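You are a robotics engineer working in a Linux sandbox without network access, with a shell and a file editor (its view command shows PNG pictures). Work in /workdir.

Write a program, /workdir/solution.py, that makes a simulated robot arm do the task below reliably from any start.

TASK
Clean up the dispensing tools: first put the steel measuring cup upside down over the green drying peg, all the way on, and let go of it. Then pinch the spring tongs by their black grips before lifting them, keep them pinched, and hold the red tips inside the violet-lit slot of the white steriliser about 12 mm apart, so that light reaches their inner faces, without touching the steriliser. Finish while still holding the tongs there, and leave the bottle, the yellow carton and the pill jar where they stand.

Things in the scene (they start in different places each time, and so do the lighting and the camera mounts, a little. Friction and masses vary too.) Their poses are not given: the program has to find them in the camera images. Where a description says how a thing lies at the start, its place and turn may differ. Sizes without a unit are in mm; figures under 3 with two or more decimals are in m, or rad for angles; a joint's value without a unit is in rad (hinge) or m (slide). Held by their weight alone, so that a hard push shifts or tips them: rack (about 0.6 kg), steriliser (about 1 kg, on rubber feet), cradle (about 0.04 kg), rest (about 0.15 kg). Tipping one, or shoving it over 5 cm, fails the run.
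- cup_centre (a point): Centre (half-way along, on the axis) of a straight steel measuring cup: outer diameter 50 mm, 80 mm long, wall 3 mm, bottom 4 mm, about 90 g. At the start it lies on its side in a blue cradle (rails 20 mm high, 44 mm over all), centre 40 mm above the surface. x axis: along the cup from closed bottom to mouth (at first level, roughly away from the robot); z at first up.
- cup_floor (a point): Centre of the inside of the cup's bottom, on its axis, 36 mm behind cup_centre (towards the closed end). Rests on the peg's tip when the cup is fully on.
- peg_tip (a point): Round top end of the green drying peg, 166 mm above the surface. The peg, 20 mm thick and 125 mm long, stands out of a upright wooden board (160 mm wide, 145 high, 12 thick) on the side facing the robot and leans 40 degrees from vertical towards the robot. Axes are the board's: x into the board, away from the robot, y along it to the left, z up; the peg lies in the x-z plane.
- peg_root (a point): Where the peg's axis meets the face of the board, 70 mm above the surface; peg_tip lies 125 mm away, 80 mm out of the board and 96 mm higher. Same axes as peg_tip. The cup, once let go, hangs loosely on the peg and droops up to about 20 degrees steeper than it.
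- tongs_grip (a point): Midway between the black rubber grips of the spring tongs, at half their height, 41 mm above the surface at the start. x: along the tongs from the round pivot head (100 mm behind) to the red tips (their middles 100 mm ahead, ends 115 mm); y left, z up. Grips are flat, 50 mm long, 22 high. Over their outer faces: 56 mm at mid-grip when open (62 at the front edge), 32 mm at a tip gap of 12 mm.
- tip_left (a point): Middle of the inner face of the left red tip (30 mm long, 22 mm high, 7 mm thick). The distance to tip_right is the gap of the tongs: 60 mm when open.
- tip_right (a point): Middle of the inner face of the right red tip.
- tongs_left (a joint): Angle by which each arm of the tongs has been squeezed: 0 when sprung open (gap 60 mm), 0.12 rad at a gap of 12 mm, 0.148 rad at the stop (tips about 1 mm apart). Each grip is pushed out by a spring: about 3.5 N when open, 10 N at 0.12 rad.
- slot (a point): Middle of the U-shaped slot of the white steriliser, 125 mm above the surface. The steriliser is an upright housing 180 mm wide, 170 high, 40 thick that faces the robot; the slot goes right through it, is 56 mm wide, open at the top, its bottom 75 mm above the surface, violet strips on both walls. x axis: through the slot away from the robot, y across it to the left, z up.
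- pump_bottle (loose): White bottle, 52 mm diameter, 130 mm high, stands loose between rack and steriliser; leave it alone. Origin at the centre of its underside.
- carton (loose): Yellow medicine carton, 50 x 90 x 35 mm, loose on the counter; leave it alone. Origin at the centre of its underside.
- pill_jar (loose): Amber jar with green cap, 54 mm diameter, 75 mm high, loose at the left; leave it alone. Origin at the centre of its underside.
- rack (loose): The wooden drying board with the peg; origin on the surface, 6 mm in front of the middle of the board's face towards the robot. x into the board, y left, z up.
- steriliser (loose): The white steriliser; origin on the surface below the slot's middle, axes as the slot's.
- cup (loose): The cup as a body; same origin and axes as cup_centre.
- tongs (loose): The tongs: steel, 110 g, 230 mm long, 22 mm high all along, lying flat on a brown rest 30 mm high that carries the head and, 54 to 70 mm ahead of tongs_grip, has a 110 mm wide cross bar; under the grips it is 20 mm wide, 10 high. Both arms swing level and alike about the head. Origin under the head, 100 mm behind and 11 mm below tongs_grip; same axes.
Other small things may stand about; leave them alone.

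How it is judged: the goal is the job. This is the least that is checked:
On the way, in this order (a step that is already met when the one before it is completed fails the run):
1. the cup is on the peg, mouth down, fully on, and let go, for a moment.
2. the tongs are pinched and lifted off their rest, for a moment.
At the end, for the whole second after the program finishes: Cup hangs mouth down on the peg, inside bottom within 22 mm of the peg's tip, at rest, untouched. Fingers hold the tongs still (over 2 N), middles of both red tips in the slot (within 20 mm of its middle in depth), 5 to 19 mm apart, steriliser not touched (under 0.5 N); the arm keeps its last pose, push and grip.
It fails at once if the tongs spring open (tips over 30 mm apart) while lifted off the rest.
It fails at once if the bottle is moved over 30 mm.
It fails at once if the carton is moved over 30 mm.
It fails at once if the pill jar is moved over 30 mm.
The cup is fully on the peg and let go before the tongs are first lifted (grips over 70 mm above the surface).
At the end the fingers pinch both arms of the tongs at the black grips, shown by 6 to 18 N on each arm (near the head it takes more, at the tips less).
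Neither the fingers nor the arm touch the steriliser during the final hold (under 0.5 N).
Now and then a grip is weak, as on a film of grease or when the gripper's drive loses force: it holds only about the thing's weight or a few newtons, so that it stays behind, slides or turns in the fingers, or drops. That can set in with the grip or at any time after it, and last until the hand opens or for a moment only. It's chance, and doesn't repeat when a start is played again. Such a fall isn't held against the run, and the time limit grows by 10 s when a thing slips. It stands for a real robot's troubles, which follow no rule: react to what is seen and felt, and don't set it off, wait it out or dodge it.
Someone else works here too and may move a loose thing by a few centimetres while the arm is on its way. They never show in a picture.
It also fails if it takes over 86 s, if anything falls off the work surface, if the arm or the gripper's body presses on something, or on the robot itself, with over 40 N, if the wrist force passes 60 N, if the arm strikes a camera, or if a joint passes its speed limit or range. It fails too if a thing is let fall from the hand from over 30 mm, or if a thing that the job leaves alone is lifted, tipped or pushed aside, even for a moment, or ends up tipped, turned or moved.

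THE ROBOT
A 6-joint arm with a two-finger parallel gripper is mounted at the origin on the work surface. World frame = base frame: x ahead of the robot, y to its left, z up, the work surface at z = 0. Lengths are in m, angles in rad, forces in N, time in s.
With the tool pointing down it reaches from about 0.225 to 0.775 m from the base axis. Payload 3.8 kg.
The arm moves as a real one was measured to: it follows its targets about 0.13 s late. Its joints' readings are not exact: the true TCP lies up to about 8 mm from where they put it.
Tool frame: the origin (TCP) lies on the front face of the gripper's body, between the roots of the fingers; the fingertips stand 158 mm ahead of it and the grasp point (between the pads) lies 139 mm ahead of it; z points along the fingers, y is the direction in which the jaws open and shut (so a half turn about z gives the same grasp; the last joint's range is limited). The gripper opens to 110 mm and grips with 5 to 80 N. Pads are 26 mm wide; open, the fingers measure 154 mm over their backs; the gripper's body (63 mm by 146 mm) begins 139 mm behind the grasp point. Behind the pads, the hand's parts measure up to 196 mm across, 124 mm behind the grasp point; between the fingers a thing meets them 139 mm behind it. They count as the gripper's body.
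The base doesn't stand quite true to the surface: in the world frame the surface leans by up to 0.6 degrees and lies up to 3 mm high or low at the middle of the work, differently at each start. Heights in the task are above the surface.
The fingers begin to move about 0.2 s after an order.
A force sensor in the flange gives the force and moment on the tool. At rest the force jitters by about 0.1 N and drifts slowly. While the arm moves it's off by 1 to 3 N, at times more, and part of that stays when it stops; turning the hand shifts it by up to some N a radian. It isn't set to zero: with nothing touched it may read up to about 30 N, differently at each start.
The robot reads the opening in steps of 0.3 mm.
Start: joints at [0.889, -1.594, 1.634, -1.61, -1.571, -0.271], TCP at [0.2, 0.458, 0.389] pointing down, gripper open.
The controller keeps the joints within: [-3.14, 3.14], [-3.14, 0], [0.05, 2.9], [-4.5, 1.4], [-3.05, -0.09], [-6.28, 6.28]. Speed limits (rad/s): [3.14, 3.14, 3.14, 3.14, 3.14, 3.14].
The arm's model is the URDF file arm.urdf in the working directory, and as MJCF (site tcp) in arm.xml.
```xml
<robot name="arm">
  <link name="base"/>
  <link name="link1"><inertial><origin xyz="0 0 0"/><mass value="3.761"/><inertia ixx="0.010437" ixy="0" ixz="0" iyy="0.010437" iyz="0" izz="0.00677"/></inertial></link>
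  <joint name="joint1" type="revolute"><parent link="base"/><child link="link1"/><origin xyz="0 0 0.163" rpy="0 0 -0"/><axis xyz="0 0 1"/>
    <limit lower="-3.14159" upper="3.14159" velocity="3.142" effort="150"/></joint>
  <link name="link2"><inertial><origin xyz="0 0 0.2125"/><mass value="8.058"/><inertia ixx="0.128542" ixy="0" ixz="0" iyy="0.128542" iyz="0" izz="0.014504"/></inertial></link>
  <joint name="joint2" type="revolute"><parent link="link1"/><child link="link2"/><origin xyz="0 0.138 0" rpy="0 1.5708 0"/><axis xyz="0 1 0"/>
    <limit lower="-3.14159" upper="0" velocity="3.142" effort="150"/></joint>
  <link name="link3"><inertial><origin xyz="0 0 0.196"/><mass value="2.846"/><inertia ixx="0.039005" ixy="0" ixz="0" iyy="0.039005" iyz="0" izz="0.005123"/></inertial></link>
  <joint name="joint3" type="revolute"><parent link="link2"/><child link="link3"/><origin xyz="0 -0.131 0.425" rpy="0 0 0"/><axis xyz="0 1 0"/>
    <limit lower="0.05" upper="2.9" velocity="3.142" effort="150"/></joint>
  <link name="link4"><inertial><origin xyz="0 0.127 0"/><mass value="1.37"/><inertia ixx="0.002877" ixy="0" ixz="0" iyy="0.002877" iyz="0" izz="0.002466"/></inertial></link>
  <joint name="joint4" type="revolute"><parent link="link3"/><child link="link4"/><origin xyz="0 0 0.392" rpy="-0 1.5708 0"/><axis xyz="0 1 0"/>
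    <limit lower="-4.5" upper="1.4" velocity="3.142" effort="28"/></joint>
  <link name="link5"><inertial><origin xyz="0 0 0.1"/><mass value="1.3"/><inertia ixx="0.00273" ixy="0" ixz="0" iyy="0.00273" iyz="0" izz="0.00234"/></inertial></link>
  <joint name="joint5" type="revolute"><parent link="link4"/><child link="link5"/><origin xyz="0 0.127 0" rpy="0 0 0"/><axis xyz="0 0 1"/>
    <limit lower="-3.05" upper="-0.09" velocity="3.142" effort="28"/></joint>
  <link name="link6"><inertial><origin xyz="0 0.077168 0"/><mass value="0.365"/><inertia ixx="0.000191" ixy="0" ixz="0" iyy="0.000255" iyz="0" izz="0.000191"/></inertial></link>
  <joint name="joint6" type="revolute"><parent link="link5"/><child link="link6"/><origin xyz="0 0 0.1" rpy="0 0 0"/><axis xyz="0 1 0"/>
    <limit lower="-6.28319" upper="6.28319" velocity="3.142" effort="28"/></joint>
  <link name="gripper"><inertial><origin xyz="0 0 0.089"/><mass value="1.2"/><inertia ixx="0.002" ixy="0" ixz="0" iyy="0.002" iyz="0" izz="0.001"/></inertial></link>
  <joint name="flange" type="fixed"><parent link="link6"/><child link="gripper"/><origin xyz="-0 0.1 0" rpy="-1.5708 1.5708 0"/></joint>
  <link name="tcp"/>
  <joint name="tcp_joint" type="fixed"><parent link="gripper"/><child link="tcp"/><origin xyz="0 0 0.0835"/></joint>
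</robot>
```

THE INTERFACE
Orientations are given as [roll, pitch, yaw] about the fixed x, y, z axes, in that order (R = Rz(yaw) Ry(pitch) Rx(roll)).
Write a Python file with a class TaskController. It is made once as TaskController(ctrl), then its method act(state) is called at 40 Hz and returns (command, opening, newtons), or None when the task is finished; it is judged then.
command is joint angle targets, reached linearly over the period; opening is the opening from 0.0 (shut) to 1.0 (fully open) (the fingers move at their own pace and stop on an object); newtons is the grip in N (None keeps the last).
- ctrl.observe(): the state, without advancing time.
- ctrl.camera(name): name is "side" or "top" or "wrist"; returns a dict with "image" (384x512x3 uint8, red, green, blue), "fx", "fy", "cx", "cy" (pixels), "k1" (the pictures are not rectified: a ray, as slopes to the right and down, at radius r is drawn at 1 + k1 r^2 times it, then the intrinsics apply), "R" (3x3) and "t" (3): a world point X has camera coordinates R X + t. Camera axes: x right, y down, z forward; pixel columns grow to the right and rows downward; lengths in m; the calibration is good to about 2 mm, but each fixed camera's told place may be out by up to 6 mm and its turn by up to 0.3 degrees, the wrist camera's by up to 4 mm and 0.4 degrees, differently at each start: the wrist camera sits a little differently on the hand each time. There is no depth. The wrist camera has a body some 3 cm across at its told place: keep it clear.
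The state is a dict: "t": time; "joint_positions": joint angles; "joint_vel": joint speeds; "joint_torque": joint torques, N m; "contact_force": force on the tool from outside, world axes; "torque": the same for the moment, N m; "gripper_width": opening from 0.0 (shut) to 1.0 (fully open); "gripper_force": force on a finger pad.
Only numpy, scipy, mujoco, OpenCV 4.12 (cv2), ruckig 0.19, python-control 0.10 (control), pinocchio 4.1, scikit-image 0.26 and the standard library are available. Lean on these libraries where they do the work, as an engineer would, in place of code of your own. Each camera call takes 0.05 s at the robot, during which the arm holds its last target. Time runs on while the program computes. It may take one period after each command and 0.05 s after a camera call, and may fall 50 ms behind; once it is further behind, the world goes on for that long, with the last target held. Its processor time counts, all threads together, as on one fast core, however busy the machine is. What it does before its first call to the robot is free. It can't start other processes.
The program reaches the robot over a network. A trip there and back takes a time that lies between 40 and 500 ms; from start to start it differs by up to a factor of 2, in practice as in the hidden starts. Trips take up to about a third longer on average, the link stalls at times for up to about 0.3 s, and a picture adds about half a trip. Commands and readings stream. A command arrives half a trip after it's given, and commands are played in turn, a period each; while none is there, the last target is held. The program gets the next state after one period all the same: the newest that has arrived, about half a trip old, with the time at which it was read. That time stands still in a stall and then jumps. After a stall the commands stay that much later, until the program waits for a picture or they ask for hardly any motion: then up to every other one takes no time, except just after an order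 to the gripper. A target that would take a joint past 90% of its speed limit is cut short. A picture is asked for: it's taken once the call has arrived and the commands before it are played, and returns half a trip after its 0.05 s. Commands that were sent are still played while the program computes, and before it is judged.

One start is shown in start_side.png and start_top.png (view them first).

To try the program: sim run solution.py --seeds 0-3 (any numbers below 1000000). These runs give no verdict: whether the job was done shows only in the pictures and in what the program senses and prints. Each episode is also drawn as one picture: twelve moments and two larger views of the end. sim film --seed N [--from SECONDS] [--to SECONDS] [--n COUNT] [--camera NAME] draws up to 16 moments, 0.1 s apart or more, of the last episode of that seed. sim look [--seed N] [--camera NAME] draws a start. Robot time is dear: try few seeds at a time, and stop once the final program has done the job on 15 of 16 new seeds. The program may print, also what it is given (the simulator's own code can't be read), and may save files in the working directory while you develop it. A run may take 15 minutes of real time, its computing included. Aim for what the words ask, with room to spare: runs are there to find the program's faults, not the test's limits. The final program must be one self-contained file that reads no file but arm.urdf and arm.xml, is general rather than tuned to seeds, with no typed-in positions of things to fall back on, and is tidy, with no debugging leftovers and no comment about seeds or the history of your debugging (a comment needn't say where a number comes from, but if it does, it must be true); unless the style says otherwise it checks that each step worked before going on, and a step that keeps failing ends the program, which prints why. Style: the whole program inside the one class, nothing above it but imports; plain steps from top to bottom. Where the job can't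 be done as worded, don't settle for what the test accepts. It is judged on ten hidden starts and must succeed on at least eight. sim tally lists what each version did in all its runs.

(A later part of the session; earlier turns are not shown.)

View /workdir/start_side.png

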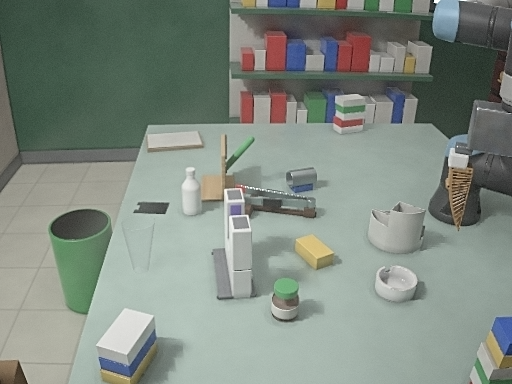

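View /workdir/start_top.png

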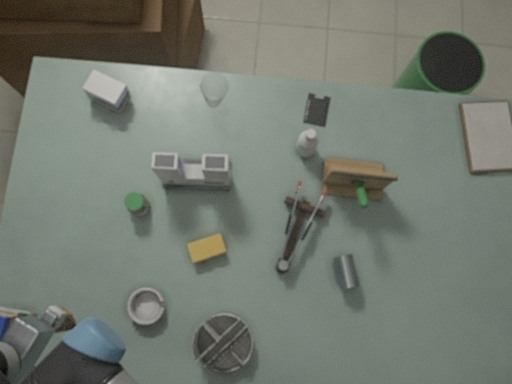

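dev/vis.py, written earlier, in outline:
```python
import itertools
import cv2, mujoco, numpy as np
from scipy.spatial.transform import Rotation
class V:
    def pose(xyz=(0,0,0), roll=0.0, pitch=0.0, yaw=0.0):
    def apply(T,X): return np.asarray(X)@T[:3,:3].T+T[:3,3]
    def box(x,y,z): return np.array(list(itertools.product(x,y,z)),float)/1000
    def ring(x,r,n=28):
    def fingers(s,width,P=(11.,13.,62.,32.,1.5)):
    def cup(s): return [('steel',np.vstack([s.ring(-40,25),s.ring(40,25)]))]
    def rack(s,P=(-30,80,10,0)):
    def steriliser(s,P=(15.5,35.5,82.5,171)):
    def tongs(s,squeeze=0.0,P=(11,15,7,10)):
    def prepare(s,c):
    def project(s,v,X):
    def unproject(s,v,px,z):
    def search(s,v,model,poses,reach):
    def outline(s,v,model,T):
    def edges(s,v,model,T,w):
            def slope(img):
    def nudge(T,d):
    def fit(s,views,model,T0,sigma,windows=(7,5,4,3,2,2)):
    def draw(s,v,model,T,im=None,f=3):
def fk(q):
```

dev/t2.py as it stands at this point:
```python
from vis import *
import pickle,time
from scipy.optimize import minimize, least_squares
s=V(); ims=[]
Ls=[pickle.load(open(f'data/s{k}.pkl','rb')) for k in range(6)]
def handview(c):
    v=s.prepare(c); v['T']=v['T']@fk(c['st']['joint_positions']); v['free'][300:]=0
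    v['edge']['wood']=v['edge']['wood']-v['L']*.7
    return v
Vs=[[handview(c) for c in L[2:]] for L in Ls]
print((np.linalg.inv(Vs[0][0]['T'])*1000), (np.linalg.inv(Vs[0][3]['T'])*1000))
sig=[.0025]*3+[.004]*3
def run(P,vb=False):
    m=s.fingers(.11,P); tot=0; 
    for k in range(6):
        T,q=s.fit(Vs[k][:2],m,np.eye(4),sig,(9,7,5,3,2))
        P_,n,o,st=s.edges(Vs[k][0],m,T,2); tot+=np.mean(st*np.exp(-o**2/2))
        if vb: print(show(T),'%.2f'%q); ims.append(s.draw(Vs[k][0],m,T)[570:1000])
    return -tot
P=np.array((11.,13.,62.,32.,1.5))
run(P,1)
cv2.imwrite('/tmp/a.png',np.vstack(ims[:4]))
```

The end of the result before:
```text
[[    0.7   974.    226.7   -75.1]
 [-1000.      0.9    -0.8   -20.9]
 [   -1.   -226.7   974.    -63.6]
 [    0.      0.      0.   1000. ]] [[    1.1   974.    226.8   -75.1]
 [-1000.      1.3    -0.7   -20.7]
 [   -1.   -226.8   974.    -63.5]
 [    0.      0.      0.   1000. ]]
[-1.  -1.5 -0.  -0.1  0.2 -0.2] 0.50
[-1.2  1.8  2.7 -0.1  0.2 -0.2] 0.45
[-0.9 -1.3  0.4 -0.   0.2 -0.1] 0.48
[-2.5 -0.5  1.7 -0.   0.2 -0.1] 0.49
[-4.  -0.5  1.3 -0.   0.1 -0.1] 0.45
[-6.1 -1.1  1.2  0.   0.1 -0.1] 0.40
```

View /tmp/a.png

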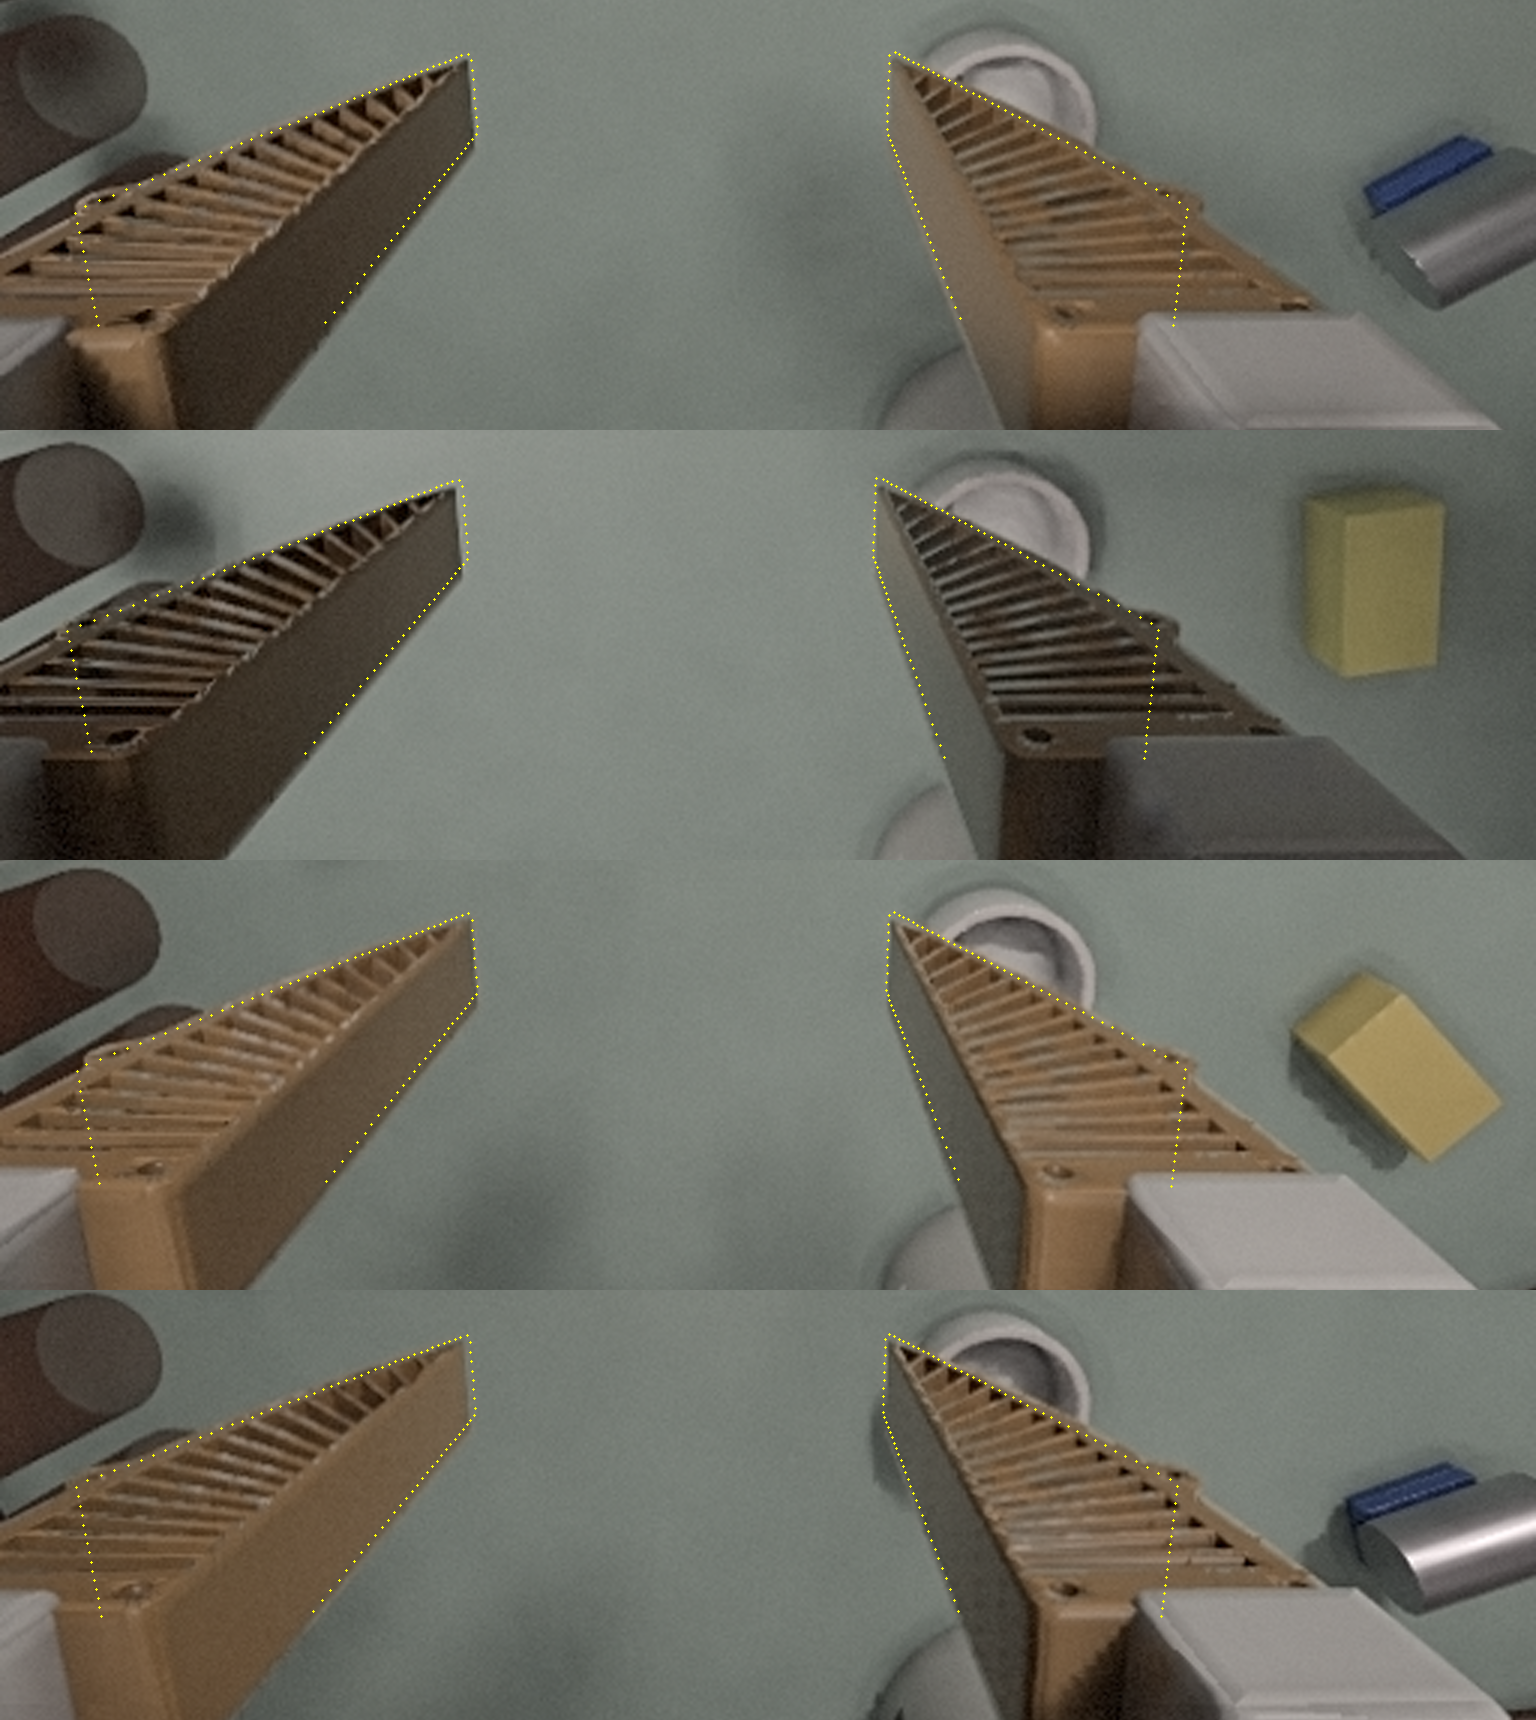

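```bash
cd /workdir/dev; cat > t2.py <<'E'
from vis import *
import pickle,time
from scipy.optimize import minimize, least_squares
s=V(); ims=[]
Ls=[pickle.load(open(f'data/s{k}.pkl','rb')) for k in range(6)]
def handview(c):
    v=s.prepare(c); v['T']=v['T']@fk(c['st']['joint_positions']); v['free'][285:]=0
    v['edge']['wood']=v['edge']['wood']*.4-v['L']*1.5
    return v
Vs=[[handview(c) for c in L[2:]] for L in Ls]
sig=[.0025]*3+[.004]*3
def mod(P):
    tw,rw,rt,tt,h=P
    f=np.vstack([s.box((-tw,tw),(55+h,55+h+tt),(158,)),s.box((-rw,rw),(55+h,55+h+rt),(30,))])
    return [('wood',f),('wood',f*[1,-1,1])]
def run(P,vb=False):
    m=mod(P); tot=0; 
    for k in range(6):
        T,q=s.fit(Vs[k][1:2],m,np.eye(4),sig,(7,4,2))
        P_,n,o,st=s.edges(Vs[k][1],m,T,2); tot+=np.mean(st*np.exp(-o**2/2))
        if vb:
            print([show(s.fit([v],m,np.eye(4),sig)[0]) for v in Vs[k][:3]],'%.2f'%q); ims.append(s.draw(Vs[k][1],m,T)[570:1000])
    return -tot
P=np.array((12.,13.,42.,1.,0))
r=minimize(lambda p:run(np.r_[p,0]),P[:4],method='Nelder-Mead',options=dict(initial_simplex=np.vstack([P[:4],P[:4]+np.diag([1,2,3,1])]),maxfev=150)); print(r.x,r.fun)
run(np.r_[r.x,0],1)
cv2.imwrite('/tmp/a.png',np.vstack(ims[:3]))
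E
OMP_NUM_THREADS=1 python t2.py
```

View /tmp/a.png

```text
[12.8 12.8 41.4  1.1] -3.80667162705859
[array([ 0.7, -1.9, -0.7, -0. ,  0. , -0.1]), array([ 0.4, -1.8,  0. ,  0. ,  0.1,  0. ]), array([ 0.9, -1.9, -0.2, -0. ,  0.1, -0. ])] 0.58
[array([ 0.4,  1.9, -0.1, -0. ,  0. ,  0. ]), array([ 0.3,  1.6,  0.8, -0.1,  0. , -0. ]), array([ 0.6,  1.7,  0. , -0.1,  0. , -0. ])] 0.58
[array([ 1.2, -1. ,  0.1,  0.1,  0.1,  0. ]), array([ 1.1, -1. , -0.3,  0.1,  0.1,  0.1]), array([ 1.3, -1. , -0.2,  0.1,  0.1,  0.1])] 0.72
[array([-1.4, -0.6, -1.4, -0. , -0. , -0. ]), array([-1.5, -0.7, -1.4,  0. , -0. ,  0. ]), array([-1.4, -0.7, -1.2,  0. , -0. ,  0. ])] 0.65
[array([-2. , -1.2,  0.2, -0. , -0. , -0.1]), array([-2.2, -0.5,  1.3, -0. ,  0. , -0.1]), array([-2.1, -0.4,  1.1, -0. ,  0. , -0. ])] 0.74
[array([-4.4, -1.2,  0.9,  0. ,  0. ,  0. ]), array([-4.3, -1.5, -0.1,  0. , -0. ,  0. ]), array([-4.1, -1.6,  0.1,  0. , -0. , -0. ])] 0.74
```

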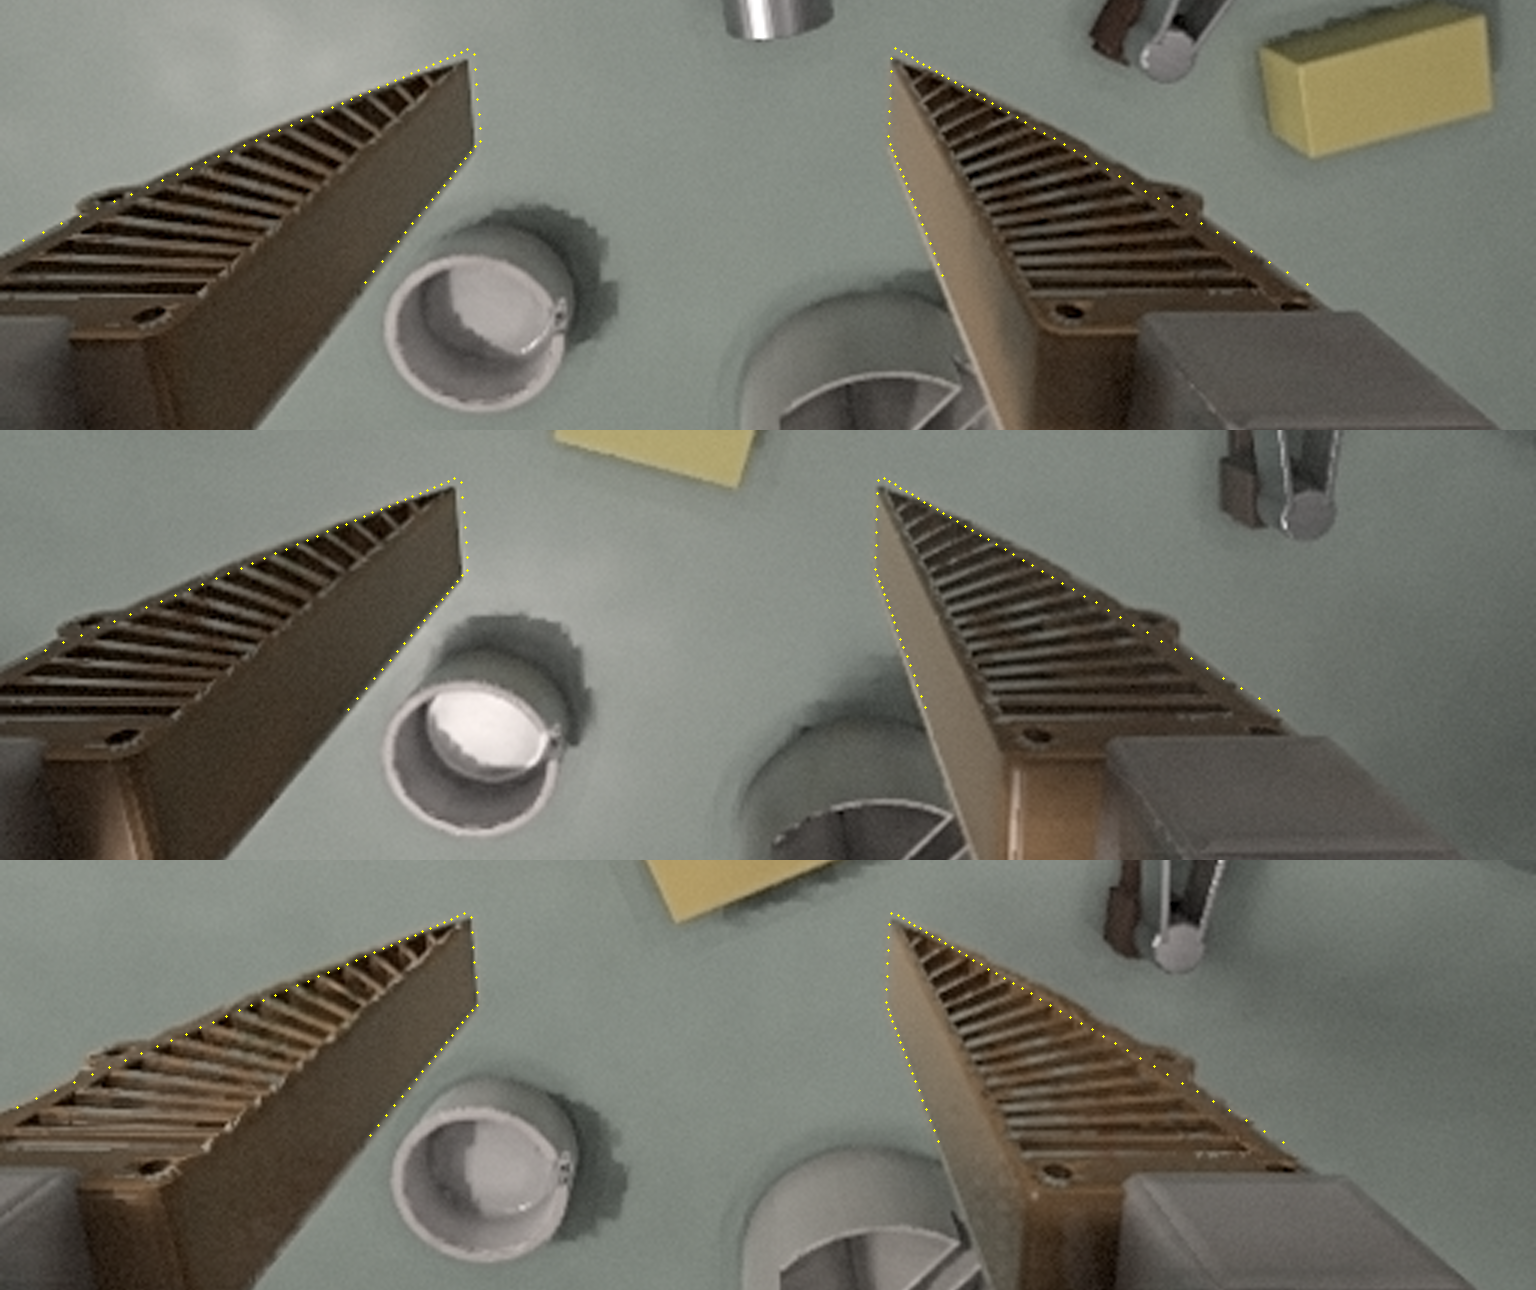

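```bash
cd /workdir/dev; sed -i 's/tw,rw,rt,tt,h=P/tz,h,rt,tt,_=P; tw=rw=13/; s/(158,)/(tz,)/; s/(12.,13.,42.,1.,0)/(155.,0.,40.,1.,0)/; s/285:/262:/; s/np.diag(\[1,2,3,1\])/np.diag([2,.5,3,1])/' t2.py; OMP_NUM_THREADS=1 python t2.py
```

View /tmp/a.png

```text
[157.1   0.4  55.6   0. ] -4.561188396813062
[array([ 2. , -1.6, -1. , -0. , -0. , -0.1]), array([ 1.5, -1.7, -1.3, -0. , -0. , -0.1]), array([ 1.9, -1.6, -1. , -0. ,  0. , -0.1])] 0.89
[array([ 1.2,  2. , -0.1, -0.1,  0. , -0.1]), array([ 1.1,  1.9, -0.5, -0.1,  0. , -0.1]), array([ 1.4,  1.9, -0.5, -0.1,  0. , -0.1])] 0.91
[array([ 2.4, -0.9,  0.2,  0. ,  0. ,  0. ]), array([ 2.2, -1. ,  0.2,  0. ,  0. ,  0. ]), array([ 2.4, -0.8,  0.1,  0. ,  0. ,  0. ])] 0.85
[array([-0.1, -0.1, -0.9, -0. , -0. ,  0. ]), array([-0.4, -0.8, -1.6, -0.1, -0. , -0.1]), array([-0. , -0.6, -1.1, -0. , -0. , -0.1])] 0.78
[array([-1.5, -1.1,  1.1,  0. , -0. , -0. ]), array([-1.3, -0.4,  1.6, -0.1, -0. , -0.1]), array([-1.2, -0.4,  1.5, -0. , -0. , -0.1])] 0.90
[array([-3.2, -1. ,  1. ,  0. , -0.1, -0. ]), array([-3.5, -1.3,  0.8,  0. , -0.1,  0. ]), array([-3. , -1.4,  0.8,  0.1, -0.1,  0. ])] 0.85
```

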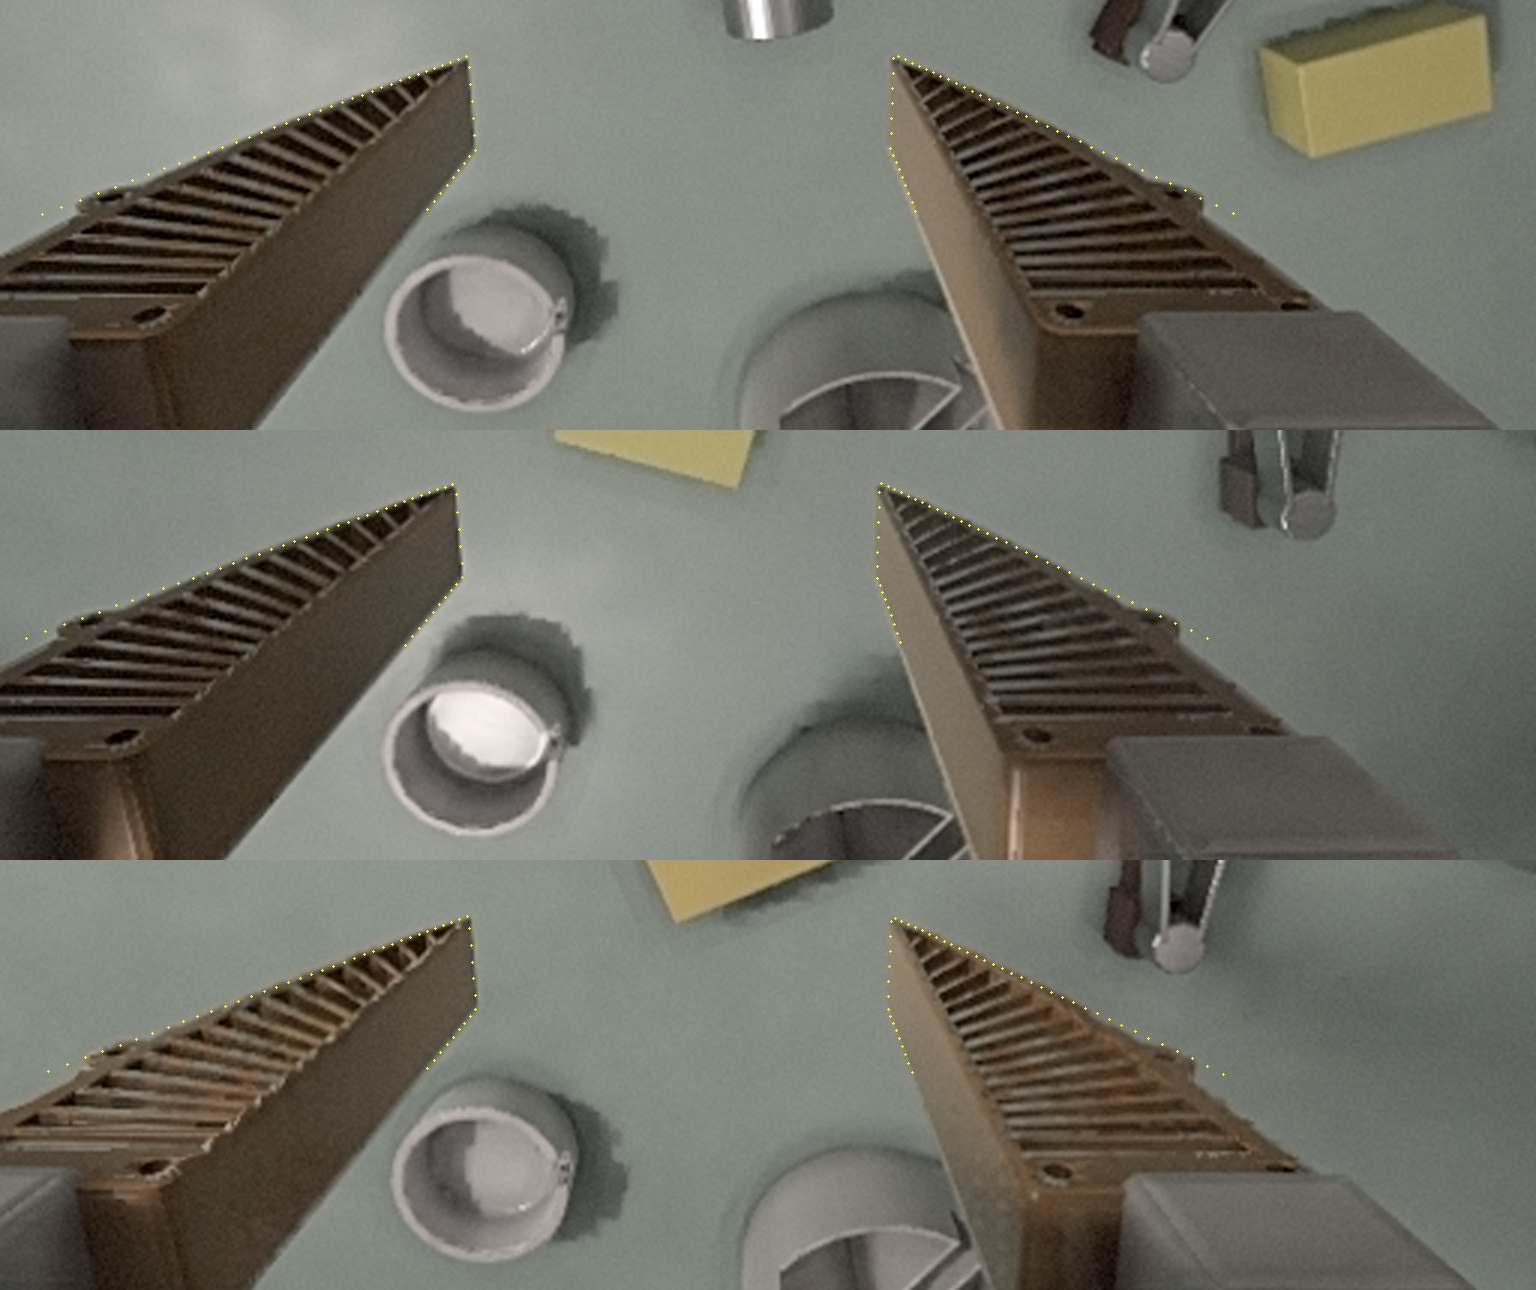

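```bash
cd /workdir/dev; cat > t3.py <<'E'
from vis import *
import pickle,time,sys
s=V()
Ls=[pickle.load(open(f'data/s{k}.pkl','rb')) for k in range(6)]
f=np.vstack([s.box((-13,13),(55.4,),(157,)),s.box((-13,13),(55.4,111),(30,))]); FM=[('wood',f),('wood',f*[1,-1,1])]
def views(L):
    c=L[2]; v=s.prepare(c); v['T']=v['T']@fk(c['st']['joint_positions']); v['free'][262:]=0
    v['edge']['wood']=v['edge']['wood']*.4-v['L']*1.5
    D,_=s.fit([v],FM,np.eye(4),[.0025]*3+[.004]*3); M=v['T']@D@np.linalg.inv(v['T'])
    out=[]
    for c in L[3:]:
        u=s.prepare(c); u['T']=M@u['T']; H=fk(c['st']['joint_positions'])
        for _,X in FM: cv2.fillConvexPoly(u['free'],cv2.convexHull(np.int32(s.project(u,s.apply(H,X)))),0)
        u['free'][320:]=0; u['free']=cv2.erode(u['free'],np.ones((7,7)))
        out.append(u)
    return out
Vs=[views(L) for L in Ls]
init=dict(rack=[(632,241,0,0),(663,-200,0,11),(684,234,0,-6),None,(656,193,0,-9),(643,-162,0,1)],
 ster=[(690,-218,0,3),(620,276,0,-2),(639,-240,0,-8),(700,148,0,-6),(632,-266,0,-6),(676,222,0,-8)],
 tongs=[(538,-45,41,-24),(523,-50,41,7),(530,-12,41,1),(524,-18,41,-17),(559,-19,41,10),(535,-1,41,6)],
 cup=[(500,174,40,0),(486,-202,40,-12),(505,-190,40,0),(491,155,40,0),(478,-156,40,-9),(455,163,40,1)])
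def inview(v,T,m):
    p=s.project(v,s.apply(T,np.vstack([X for _,X in m]))); return ((p>0)&(p<[512,310])).all(1).mean()>.8
if __name__=='__main__':
  ims=[]
  for name,m in dict(rack=s.rack(),ster=s.steriliser(),tongs=s.tongs(),cup=s.cup()).items():
    for k in range(6):
        if init[name][k] is None: continue
        i=init[name][k]; T=s.pose(np.array(i[:3])/1000,yaw=np.radians(i[3]))
        vs=[v for v in Vs[k] if inview(v,T,m)]; sg=[.01,.01,.006,.006,.006,.1]
        Ts=[s.fit([v],m,s.search(v,m,[T@s.pose(yaw=a) for a in(-.06,0,.06)],.03)[1],sg) for v in vs]
        Tm,q=s.fit(vs,m,max(Ts,key=lambda t:t[1])[0],sg)
        print(name,k,show(Tm)[[0,1,2,5]],'%.2f |'%q,*['%s %.2f'%((show(t)-show(Tm))[[0,1,2,5]],q) for t,q in Ts])
        if k in(0,4,5):
            c=np.clip(s.project(vs[0],Tm[None,:3,3])[0].astype(int),[120,90],[392,294])*3
            ims.append(s.draw(vs[0],m,Tm)[c[1]-270:c[1]+270,c[0]-300:c[0]+300])
  cv2.imwrite('/tmp/a.png',np.vstack([np.hstack(ims[i:i+3]) for i in (0,3,6,9)]))
E
OMP_NUM_THREADS=1 python t3.py
```

View /tmp/a.png

```text
rack 0 [625.4 239.9   3.8  -0.5] 0.65 | [ 2.9  0.8 -5.5 -0.9] 0.65 [-0.6 -0.1 -2.  -0.2] 0.64
rack 1 [ 674.  -215.4    4.2   10.9] 0.59 | [-1.8 -0.3 -4.   0. ] 0.71 [-1.1 -0.7 -5.7  0.4] 0.71 [  6.1  -1.7 -10.1   0.1] 0.80
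rack 2 [676.2 231.4  -0.   -6.1] 0.67 | [ 9.3 -1.2  2.6  1.6] 0.73 [ 0.6 -0.2 -1.4 -0.3] 0.75
rack 4 [665.5 194.3   1.9  -8.6] 0.60 | [ 2.3  0.3  0.2 -0.1] 0.74 [-5.   0.4 -3.2 -1. ] 0.61
rack 5 [ 652.4 -168.9   -1.6    1.6] 0.61 | [-5.6  0.5 -2.2 -0.5] 0.61 [-2.  -0.2 -3.9 -0.6] 0.73 [ 2.6  1.  -0.7 -2.1] 0.71
ster 0 [ 688.5 -222.1    4.4    4.3] 0.83 | [-0.3 -0.2 -1.7 -0. ] 0.89 [-2.7 -0.  -0.6  0.3] 0.74
ster 1 [628.  265.3   3.2  -1.1] 0.77 | [ 1.8  0.8 -0.3 -0.2] 0.82 [-0.6 -0.1 -1.6 -0. ] 0.94
ster 2 [ 635.1 -247.7    0.    -7.5] 0.86 | [-0.2  0.5 -0.7 -0. ] 0.95 [-3.7  0.7  0.6  0.1] 0.74
ster 3 [705.  149.1   1.   -5.5] 0.79 | [-0.6  0.3 -0.3 -0. ] 0.77
ster 4 [ 638.7 -269.8    5.1   -5. ] 0.83 | [ 0.6 -0.3 -1.7 -0.2] 0.93 [ 3.8 -0.9 -0.9  0. ] 0.86
ster 5 [679.5 219.8   2.8  -7.8] 0.91 | [-0.1 -0.2  0.  -0. ] 0.91
tongs 0 [540.4 -50.3  41.3 -23.4] 0.67 | [ 1.6  1.6  1.8 -0.6] 0.67 [ 0.6 -0.4  0.1 -0.5] 0.78 [-4.8  1.8 -0.9 -0.1] 0.81 [-2.7  1.  -0.7  0.7] 0.70 [-1.2  1.4  5.2 -0.1] 0.86
tongs 1 [533.6 -64.2  42.7   7.5] 0.67 | [ 1.7  1.6  1.4 -0.5] 0.73 [ 0.5 -0.5 -0.6 -0.3] 0.79 [-4.5  0.1 -0.9  0.1] 0.86 [-4.3 -0.6 -2.   0.4] 0.65 [-1.5  0.4  1.7 -0. ] 0.79
tongs 2 [533.9 -20.7  39.5  -2.5] 0.70 | [ 1.7  0.9  1.7 -0.3] 0.72 [ 0.7 -0.6 -0.1 -0.2] 0.80 [-2.5 -1.7  0.7  1. ] 0.80 [-2.4 -0.5 -2.1  1. ] 0.64 [-0.7  0.8  2.1  0. ] 0.83
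tongs 3 [529.9 -18.8  37.5 -16.9] 0.69 | [ 1.5  1.   1.8 -0.5] 0.68 [ 0.8 -0.3  1.6 -0.5] 0.78 [-4.1 -0.3  0.9  0.8] 0.74 [-4.  -0.5 -0.2  0.8] 0.70 [-0.7  0.8  4.5 -0.1] 0.89
tongs 4 [569.9 -21.2  43.4  11.4] 0.63 | [ 1.6  0.7 -0.1 -0.4] 0.72 [-0.1 -1.9 -2.8 -0.4] 0.77 [-5.6 -0.7 -1.5  0.3] 0.78 [-3.8 -0.1 -4.2  0.6] 0.73 [-2.1  0.5  0.   0.6] 0.85
tongs 5 [543.4  -5.9  39.3   6.7] 0.69 | [ 1.5  0.8  1.  -0.4] 0.77 [ 0.3 -0.2 -0.1 -0.5] 0.79 [-3.1 -0.3 -1.7  1.1] 0.71 [-2.5 -0.5 -2.   0.8] 0.71 [-1.5  0.5  4.3 -0.1] 0.83
cup 0 [497.  170.6  38.6   2.4] 0.64 | [ 0.6 -5.1  0.9  2.8] 0.58 [-0.2  1.5  0.9  0.1] 0.76 [-2.2 17.   2.6  3.8] 0.50
cup 1 [ 492.4 -224.6   39.5   -4.5] 0.67 | [ 5.2 20.5 -0.4 -1.6] 0.56 [-4.6 -4.4 -1.2 -9.1] 0.63 [ -2.7 -10.8   0.8   0.8] 0.68 [0.6 0.  0.2 0.1] 0.78
cup 2 [ 500.5 -207.8   34.2   -3.3] 0.70 | [ 3.4  6.8  3.5 -1.1] 0.81 [-2.4  0.5  1.9  0.1] 0.91 [-1.8 -7.7  5.3 -0.4] 0.67 [ -0.5 -11.4   7.1  -0.5] 0.63
cup 3 [493.1 155.8  36.2  -1.4] 0.93 | [2.  0.  1.9 0.3] 0.90 [ 0.2 -0.4 -0.9 -0.8] 0.95 [-1.   0.8 -0.9 -0. ] 0.97
cup 4 [ 483.6 -163.1   39.8   -8. ] 0.85 | [ 7.5 18.7 -0.5  2.6] 0.71 [ 0.6 -3.5 -3.6  0.2] 0.99 [-4.6  0.7 -3.3 -0. ] 1.00 [-1.5 -0.1 -1.4  0.5] 1.00 [ 0.9 -0.1 -2.2  0.4] 0.96
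cup 5 [455.7 160.   28.   -1.1] 0.82 | [ 5.1  0.5 10.7  1.1] 0.98 [ 3.   0.1  8.2 -0.1] 0.93 [ 1.1 -5.5 10.2 -0.3] 0.79
```

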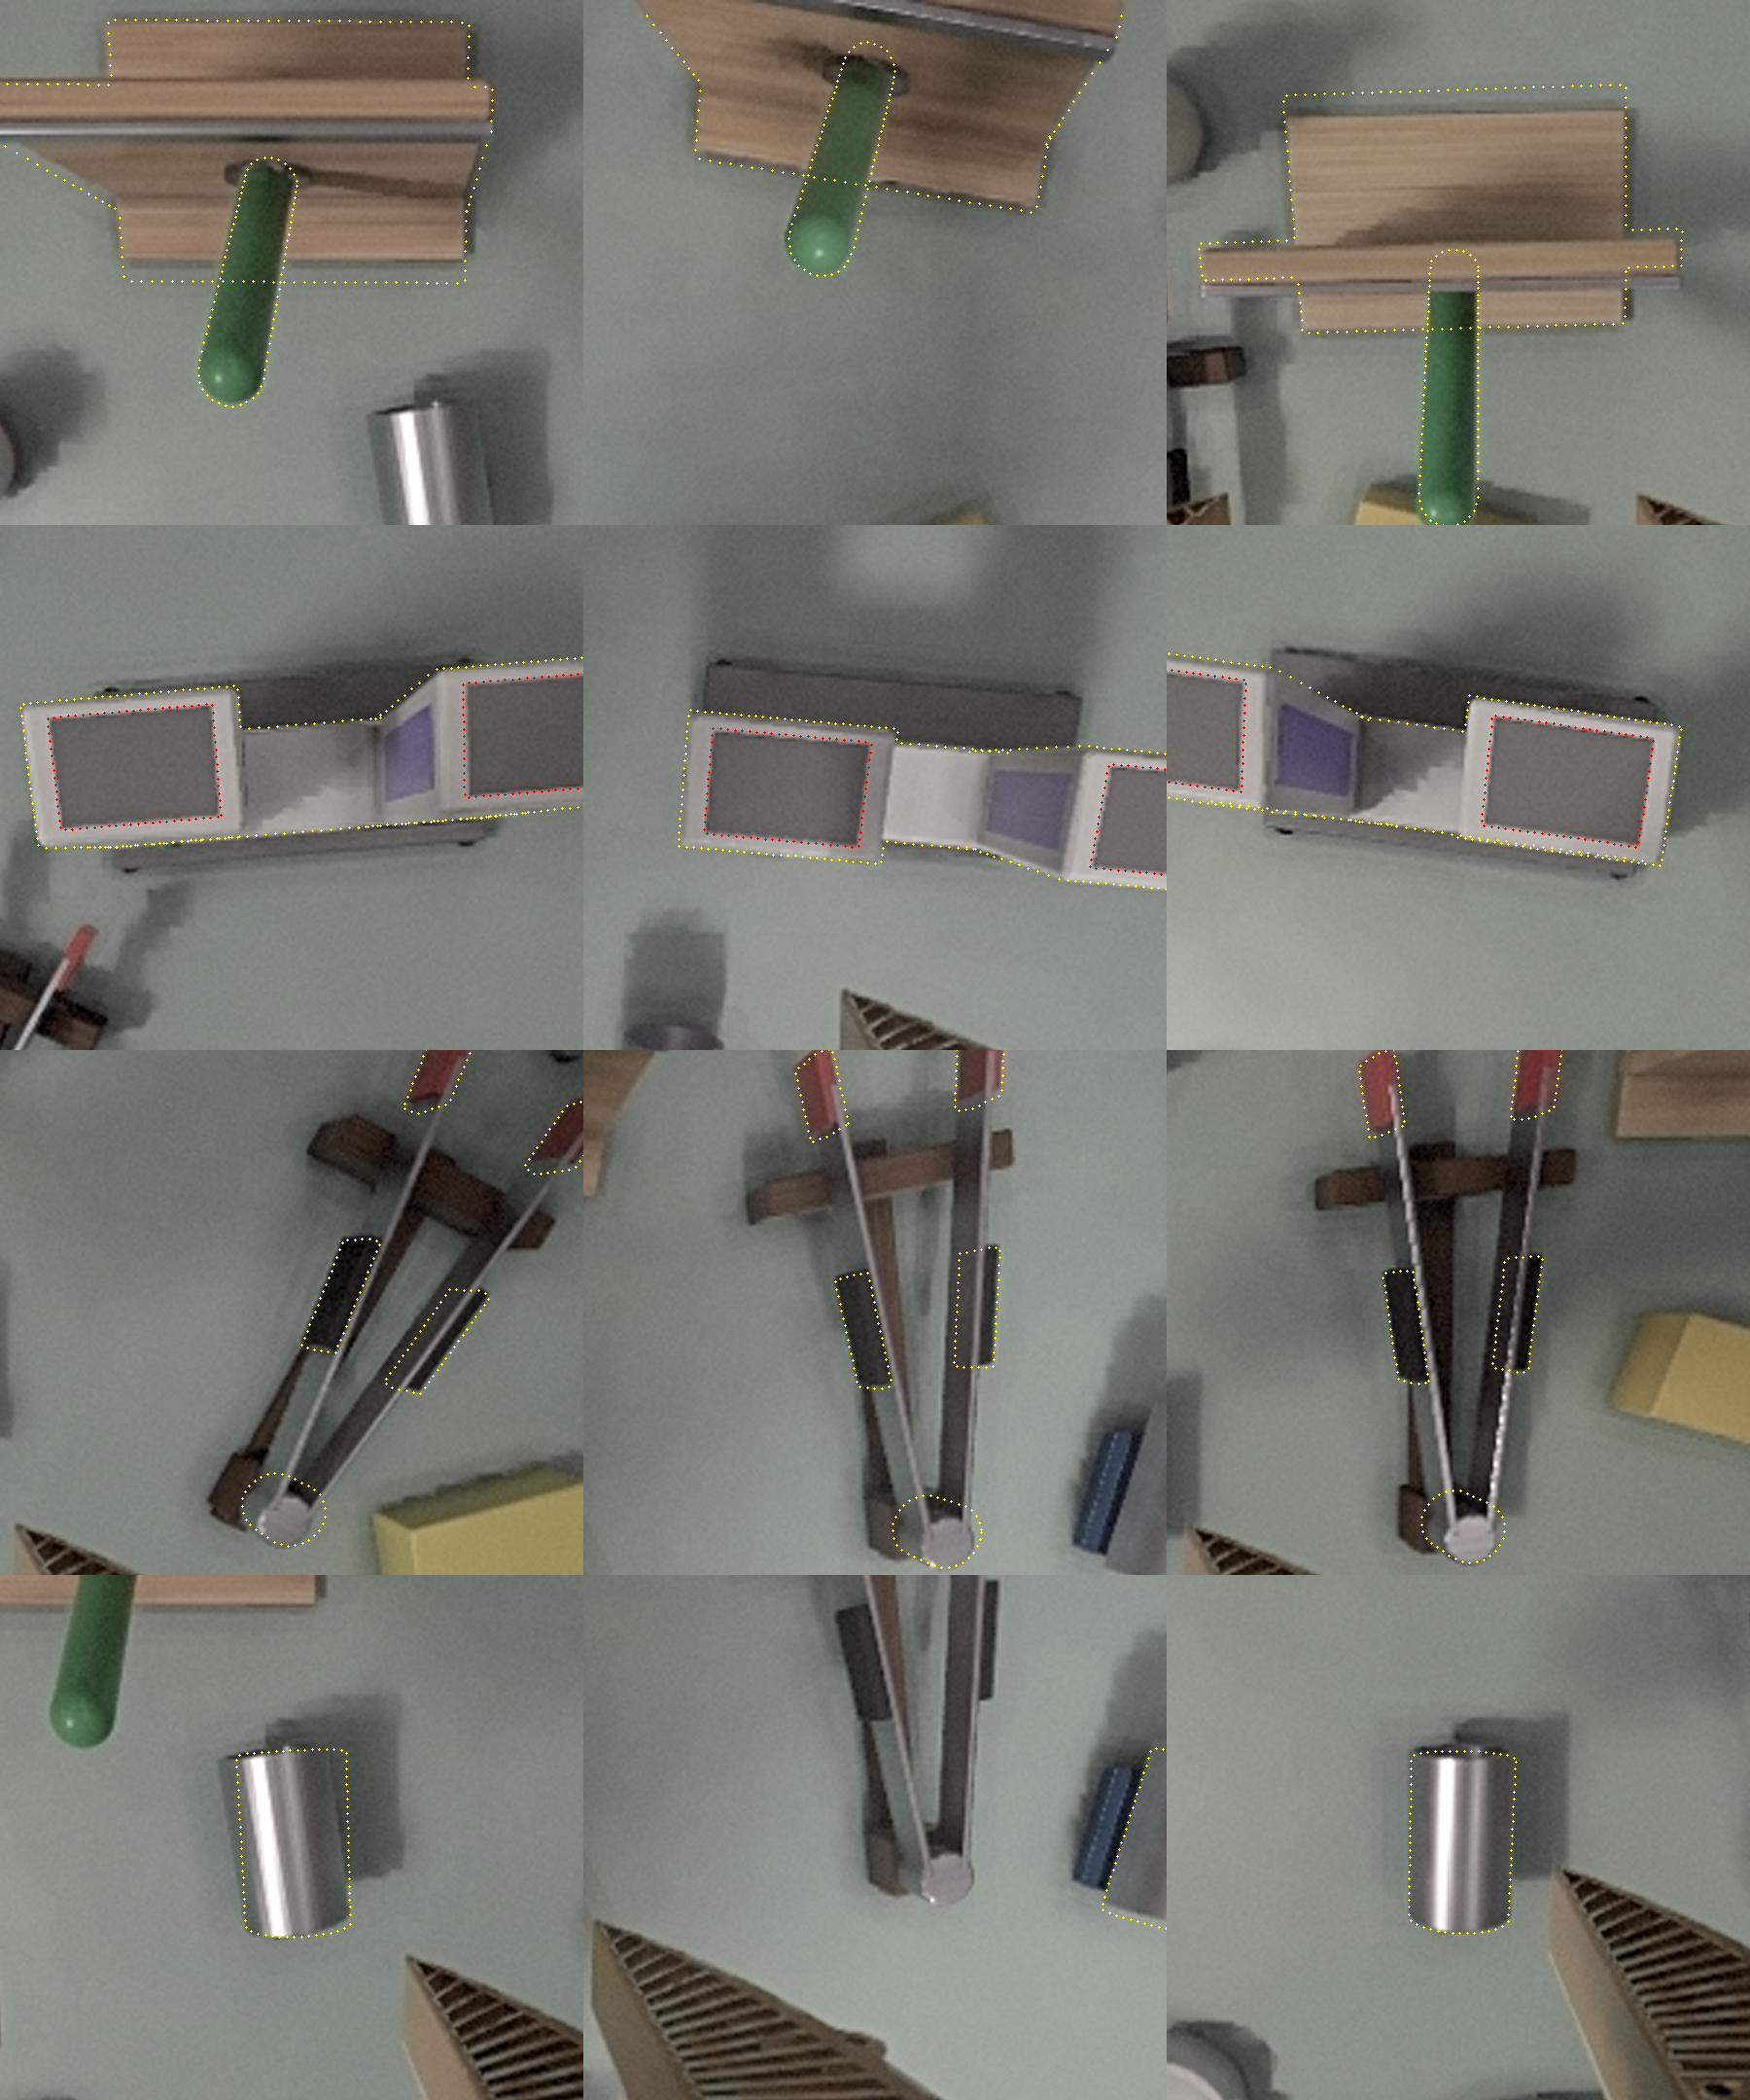

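```bash
cd /workdir/dev; cat > t4.py <<'E'
from t3 import *
from scipy.optimize import minimize
def rack(P):
    peg=np.vstack([s.ring(12,P[3])]+[s.ring(P[4]-P[3]+P[3]*np.sin(a),P[3]*np.cos(a),16) for a in np.linspace(0,1.5,5)])
    peg=s.apply(s.pose((0,0,.07),pitch=-np.radians(130)),peg)
    return [('green',peg),('wood',s.box((0,12),(-P[5],P[5]),(0,145))),('wood',s.box(P[:2],(-P[6],P[6]),(0,P[2])))]
def tongs(P):
    parts=[('white',s.apply(s.pose((-.1,0,0),pitch=np.pi/2),s.ring(-P[1],P[0])))]
    for k in (1,-1):
        arm=s.pose((-.1,0,0),yaw=k*(.12))
        parts+=[('red',s.apply(arm,s.box((P[2],P[3]),(P[4]*k,P[5]*k),(-11,11)))),('black',s.apply(arm,s.box((P[8],P[9]),(P[6]*k,P[7]*k),(11,))))]
    return parts
def ster(P): return s.steriliser(P)
for vs in Vs:
    for v in vs: v['edge']['white']=v['L']*2
name=sys.argv[1]; mk,P0,st={'rack':(rack,[-22,78,10,10,125,80,80],[3,3,3,.5,3,1,1]),'tongs':(tongs,[12,11,185,215,6,13,11,16,75,125],[1]*10),'ster':(ster,[15.5,35.5,82.5,171],[.5]*4)}[name]
sg=[.01,.01,.006,.006,.006,.1]; D=[]
for k in range(6):
    i=init[name][k]
    if i is None: continue
    m=mk(P0); T=s.pose(np.array(i[:3])/1000,yaw=np.radians(i[3])); vs=[v for v in Vs[k] if inview(v,T,m)]
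    mm=[p for p in m if p[0]!='white']
    T=s.search(vs[-1],mm,[T@s.pose(yaw=a) for a in(-.06,0,.06)],.03)[1]; D.append([vs,s.fit(vs,m,T,sg)[0]])
def cost(P):
    m=mk(P); tot=0
    for vs,T in D:
        T=s.fit(vs,m,T,sg,(3,2))[0]
        for v in vs:
            _,n,o,st_=s.edges(v,m,T,2); tot+=np.mean(st_*np.exp(-o**2/1.5))
    return -tot
P0=np.array(P0,float); print(cost(P0))
r=minimize(cost,P0,method='Nelder-Mead',options=dict(initial_simplex=np.vstack([P0,P0+np.diag(st)]),maxfev=350)); print(name,r.x,r.fun)
m=mk(r.x)
for vs,T in D:
    Tm,q=s.fit(vs,m,T,sg); Ts=[s.fit([v],m,T,sg) for v in vs]
    print(name,show(Tm),'%.2f |'%q,*['%s %.2f'%((show(t)-show(Tm))[[0,1,2,5]],q) for t,q in Ts])
E
for n in rack tongs ster; do OMP_NUM_THREADS=1 python t4.py $n > /tmp/$n.txt & done; wait; cat /tmp/{rack,tongs,ster}.txt
```

```text
-7.490181654679587
rack [-22.1  76.5  10.2   9.4 124.4  78.2  79.4] -7.98945303654917
rack [626.9 238.6   8.7   0.2   0.6  -0.3] 0.88 | [ 0.2  1.  -0.1  0.2] 0.89 [-0.2 -0.8  0.9  0.2] 0.88
rack [ 667.1 -216.8    3.2   -0.4    1.1   11.3] 0.73 | [-0.2  0.1  1.5 -0. ] 0.90 [-1.   0.1  1.2  0.1] 0.90 [ 2.6  1.7  2.5 -0.2] 0.92
rack [677.5 229.8   5.4  -0.    0.3  -5.9] 0.89 | [ 0.6  0.4  0.6 -0.2] 0.91 [-0.2 -0.2 -0.4  0.2] 0.90
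rack [659.6 194.5   4.   -0.2   0.7  -9.2] 0.84 | [ 0.9  1.2 -0.9 -0. ] 0.91 [-0.2 -0.4  0.2  0.1] 0.91
rack [ 645.5 -168.8    0.4    0.     0.8    1.1] 0.80 | [-0.2  0.2  1.   0. ] 0.94 [-0.1 -0.8 -1.2 -0.1] 0.91 [2.4 2.1 1.5 0.5] 0.84
-16.02578815558579
tongs [ 11.6  11.5 186.  214.5   7.9  13.6  10.1  16.   74.8 123.6] -18.697573943762507
tongs [541.1 -50.3  40.7   0.1  -0.4 -23.5] 0.74 | [ 2.2 -0.6 -0.  -0.2] 0.75 [ 0.4 -1.1 -0.2 -0.1] 0.89 [-5.6  1.4  0.2  0.4] 0.82 [-2.7  0.4  0.1  0.4] 0.79 [-1.1  1.3  4.7 -0.1] 0.85
tongs [534.3 -63.7  42.   -0.   -0.3   7.4] 0.73 | [ 1.3  1.   1.4 -0.1] 0.78 [-0.2 -0.6 -0.2 -0.1] 0.87 [-4.8 -1.5  3.2 -0.1] 0.72 [-6.6 -2.9  3.   0.1] 0.67 [-1.6  0.6  3.1 -0.1] 0.86
tongs [534.4 -20.7  38.9  -0.1  -0.5  -2.3] 0.79 | [ 1.8  1.4  2.4 -0.5] 0.82 [ 0.1 -1.  -1.  -0.3] 0.88 [-3.7  0.6 -2.5  0.6] 0.82 [-1.5  0.2 -2.4  0.2] 0.77 [-0.9  0.7  3.4  0. ] 0.86
tongs [530.3 -18.9  36.7  -0.   -0.5 -16.9] 0.76 | [ 2.4  1.5  3.1 -0.3] 0.75 [ 0.7 -1.1 -0.1 -0.4] 0.87 [-4.9  1.6 -2.1  0.3] 0.92 [-2.6  0.2 -1.   0.5] 0.82 [-0.5  0.6  4.2  0.2] 0.90
tongs [569.9 -21.   43.    0.   -0.3  11.2] 0.70 | [ 2.  -0.1 -0.8 -0.1] 0.77 [ 0.2 -1.6 -1.5 -0.1] 0.84 [-4.9  0.2 -2.8  0.2] 0.85 [-3.3 -0.4 -3.3  0.5] 0.76 [-2.   0.4  1.3  0.3] 0.82
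tongs [543.6  -5.7  38.7   0.   -0.4   6.8] 0.78 | [ 1.3  1.4  2.4 -0.4] 0.80 [-0.1 -1.  -1.7 -0.3] 0.89 [-3.   0.8 -2.2  0.3] 0.84 [-1.5 -0.1 -2.   0.1] 0.78 [-0.6  0.3  3.6  0.1] 0.86
-6.9266969009454415
ster [ 15.1  36.1  82.3 173.3] -7.67055790876208
ster [ 688.7 -222.     3.1    0.    -0.7    4.3] 0.86 | [-0.2 -0.2 -0.4 -0. ] 0.96 [-1.8  0.1  0.4  0.1] 0.77
ster [628.1 265.2   2.2  -0.1   0.   -1.1] 0.83 | [ 1.8  0.6 -0.6 -0. ] 0.87 [-0.7 -0.2 -1.7 -0. ] 0.95
ster [ 635.  -247.8   -1.    -0.3   -0.5   -7.5] 0.89 | [ 0.1  0.1 -0.3  0. ] 0.98 [-2.5  0.4  1.   0.1] 0.72
ster [705.  149.    1.2  -0.   -1.4  -5.5] 0.87 | [0. 0. 0. 0.] 0.87
ster [ 641.  -270.5    4.2   -0.6   -0.5   -5. ] 0.84 | [-1.4 -0.1 -1.4 -0.1] 0.94 [-0.2  0.2 -0.1  0.2] 0.78
ster [679.5 219.6   1.8   0.2  -0.1  -7.7] 0.91 | [0. 0. 0. 0.] 0.91
```

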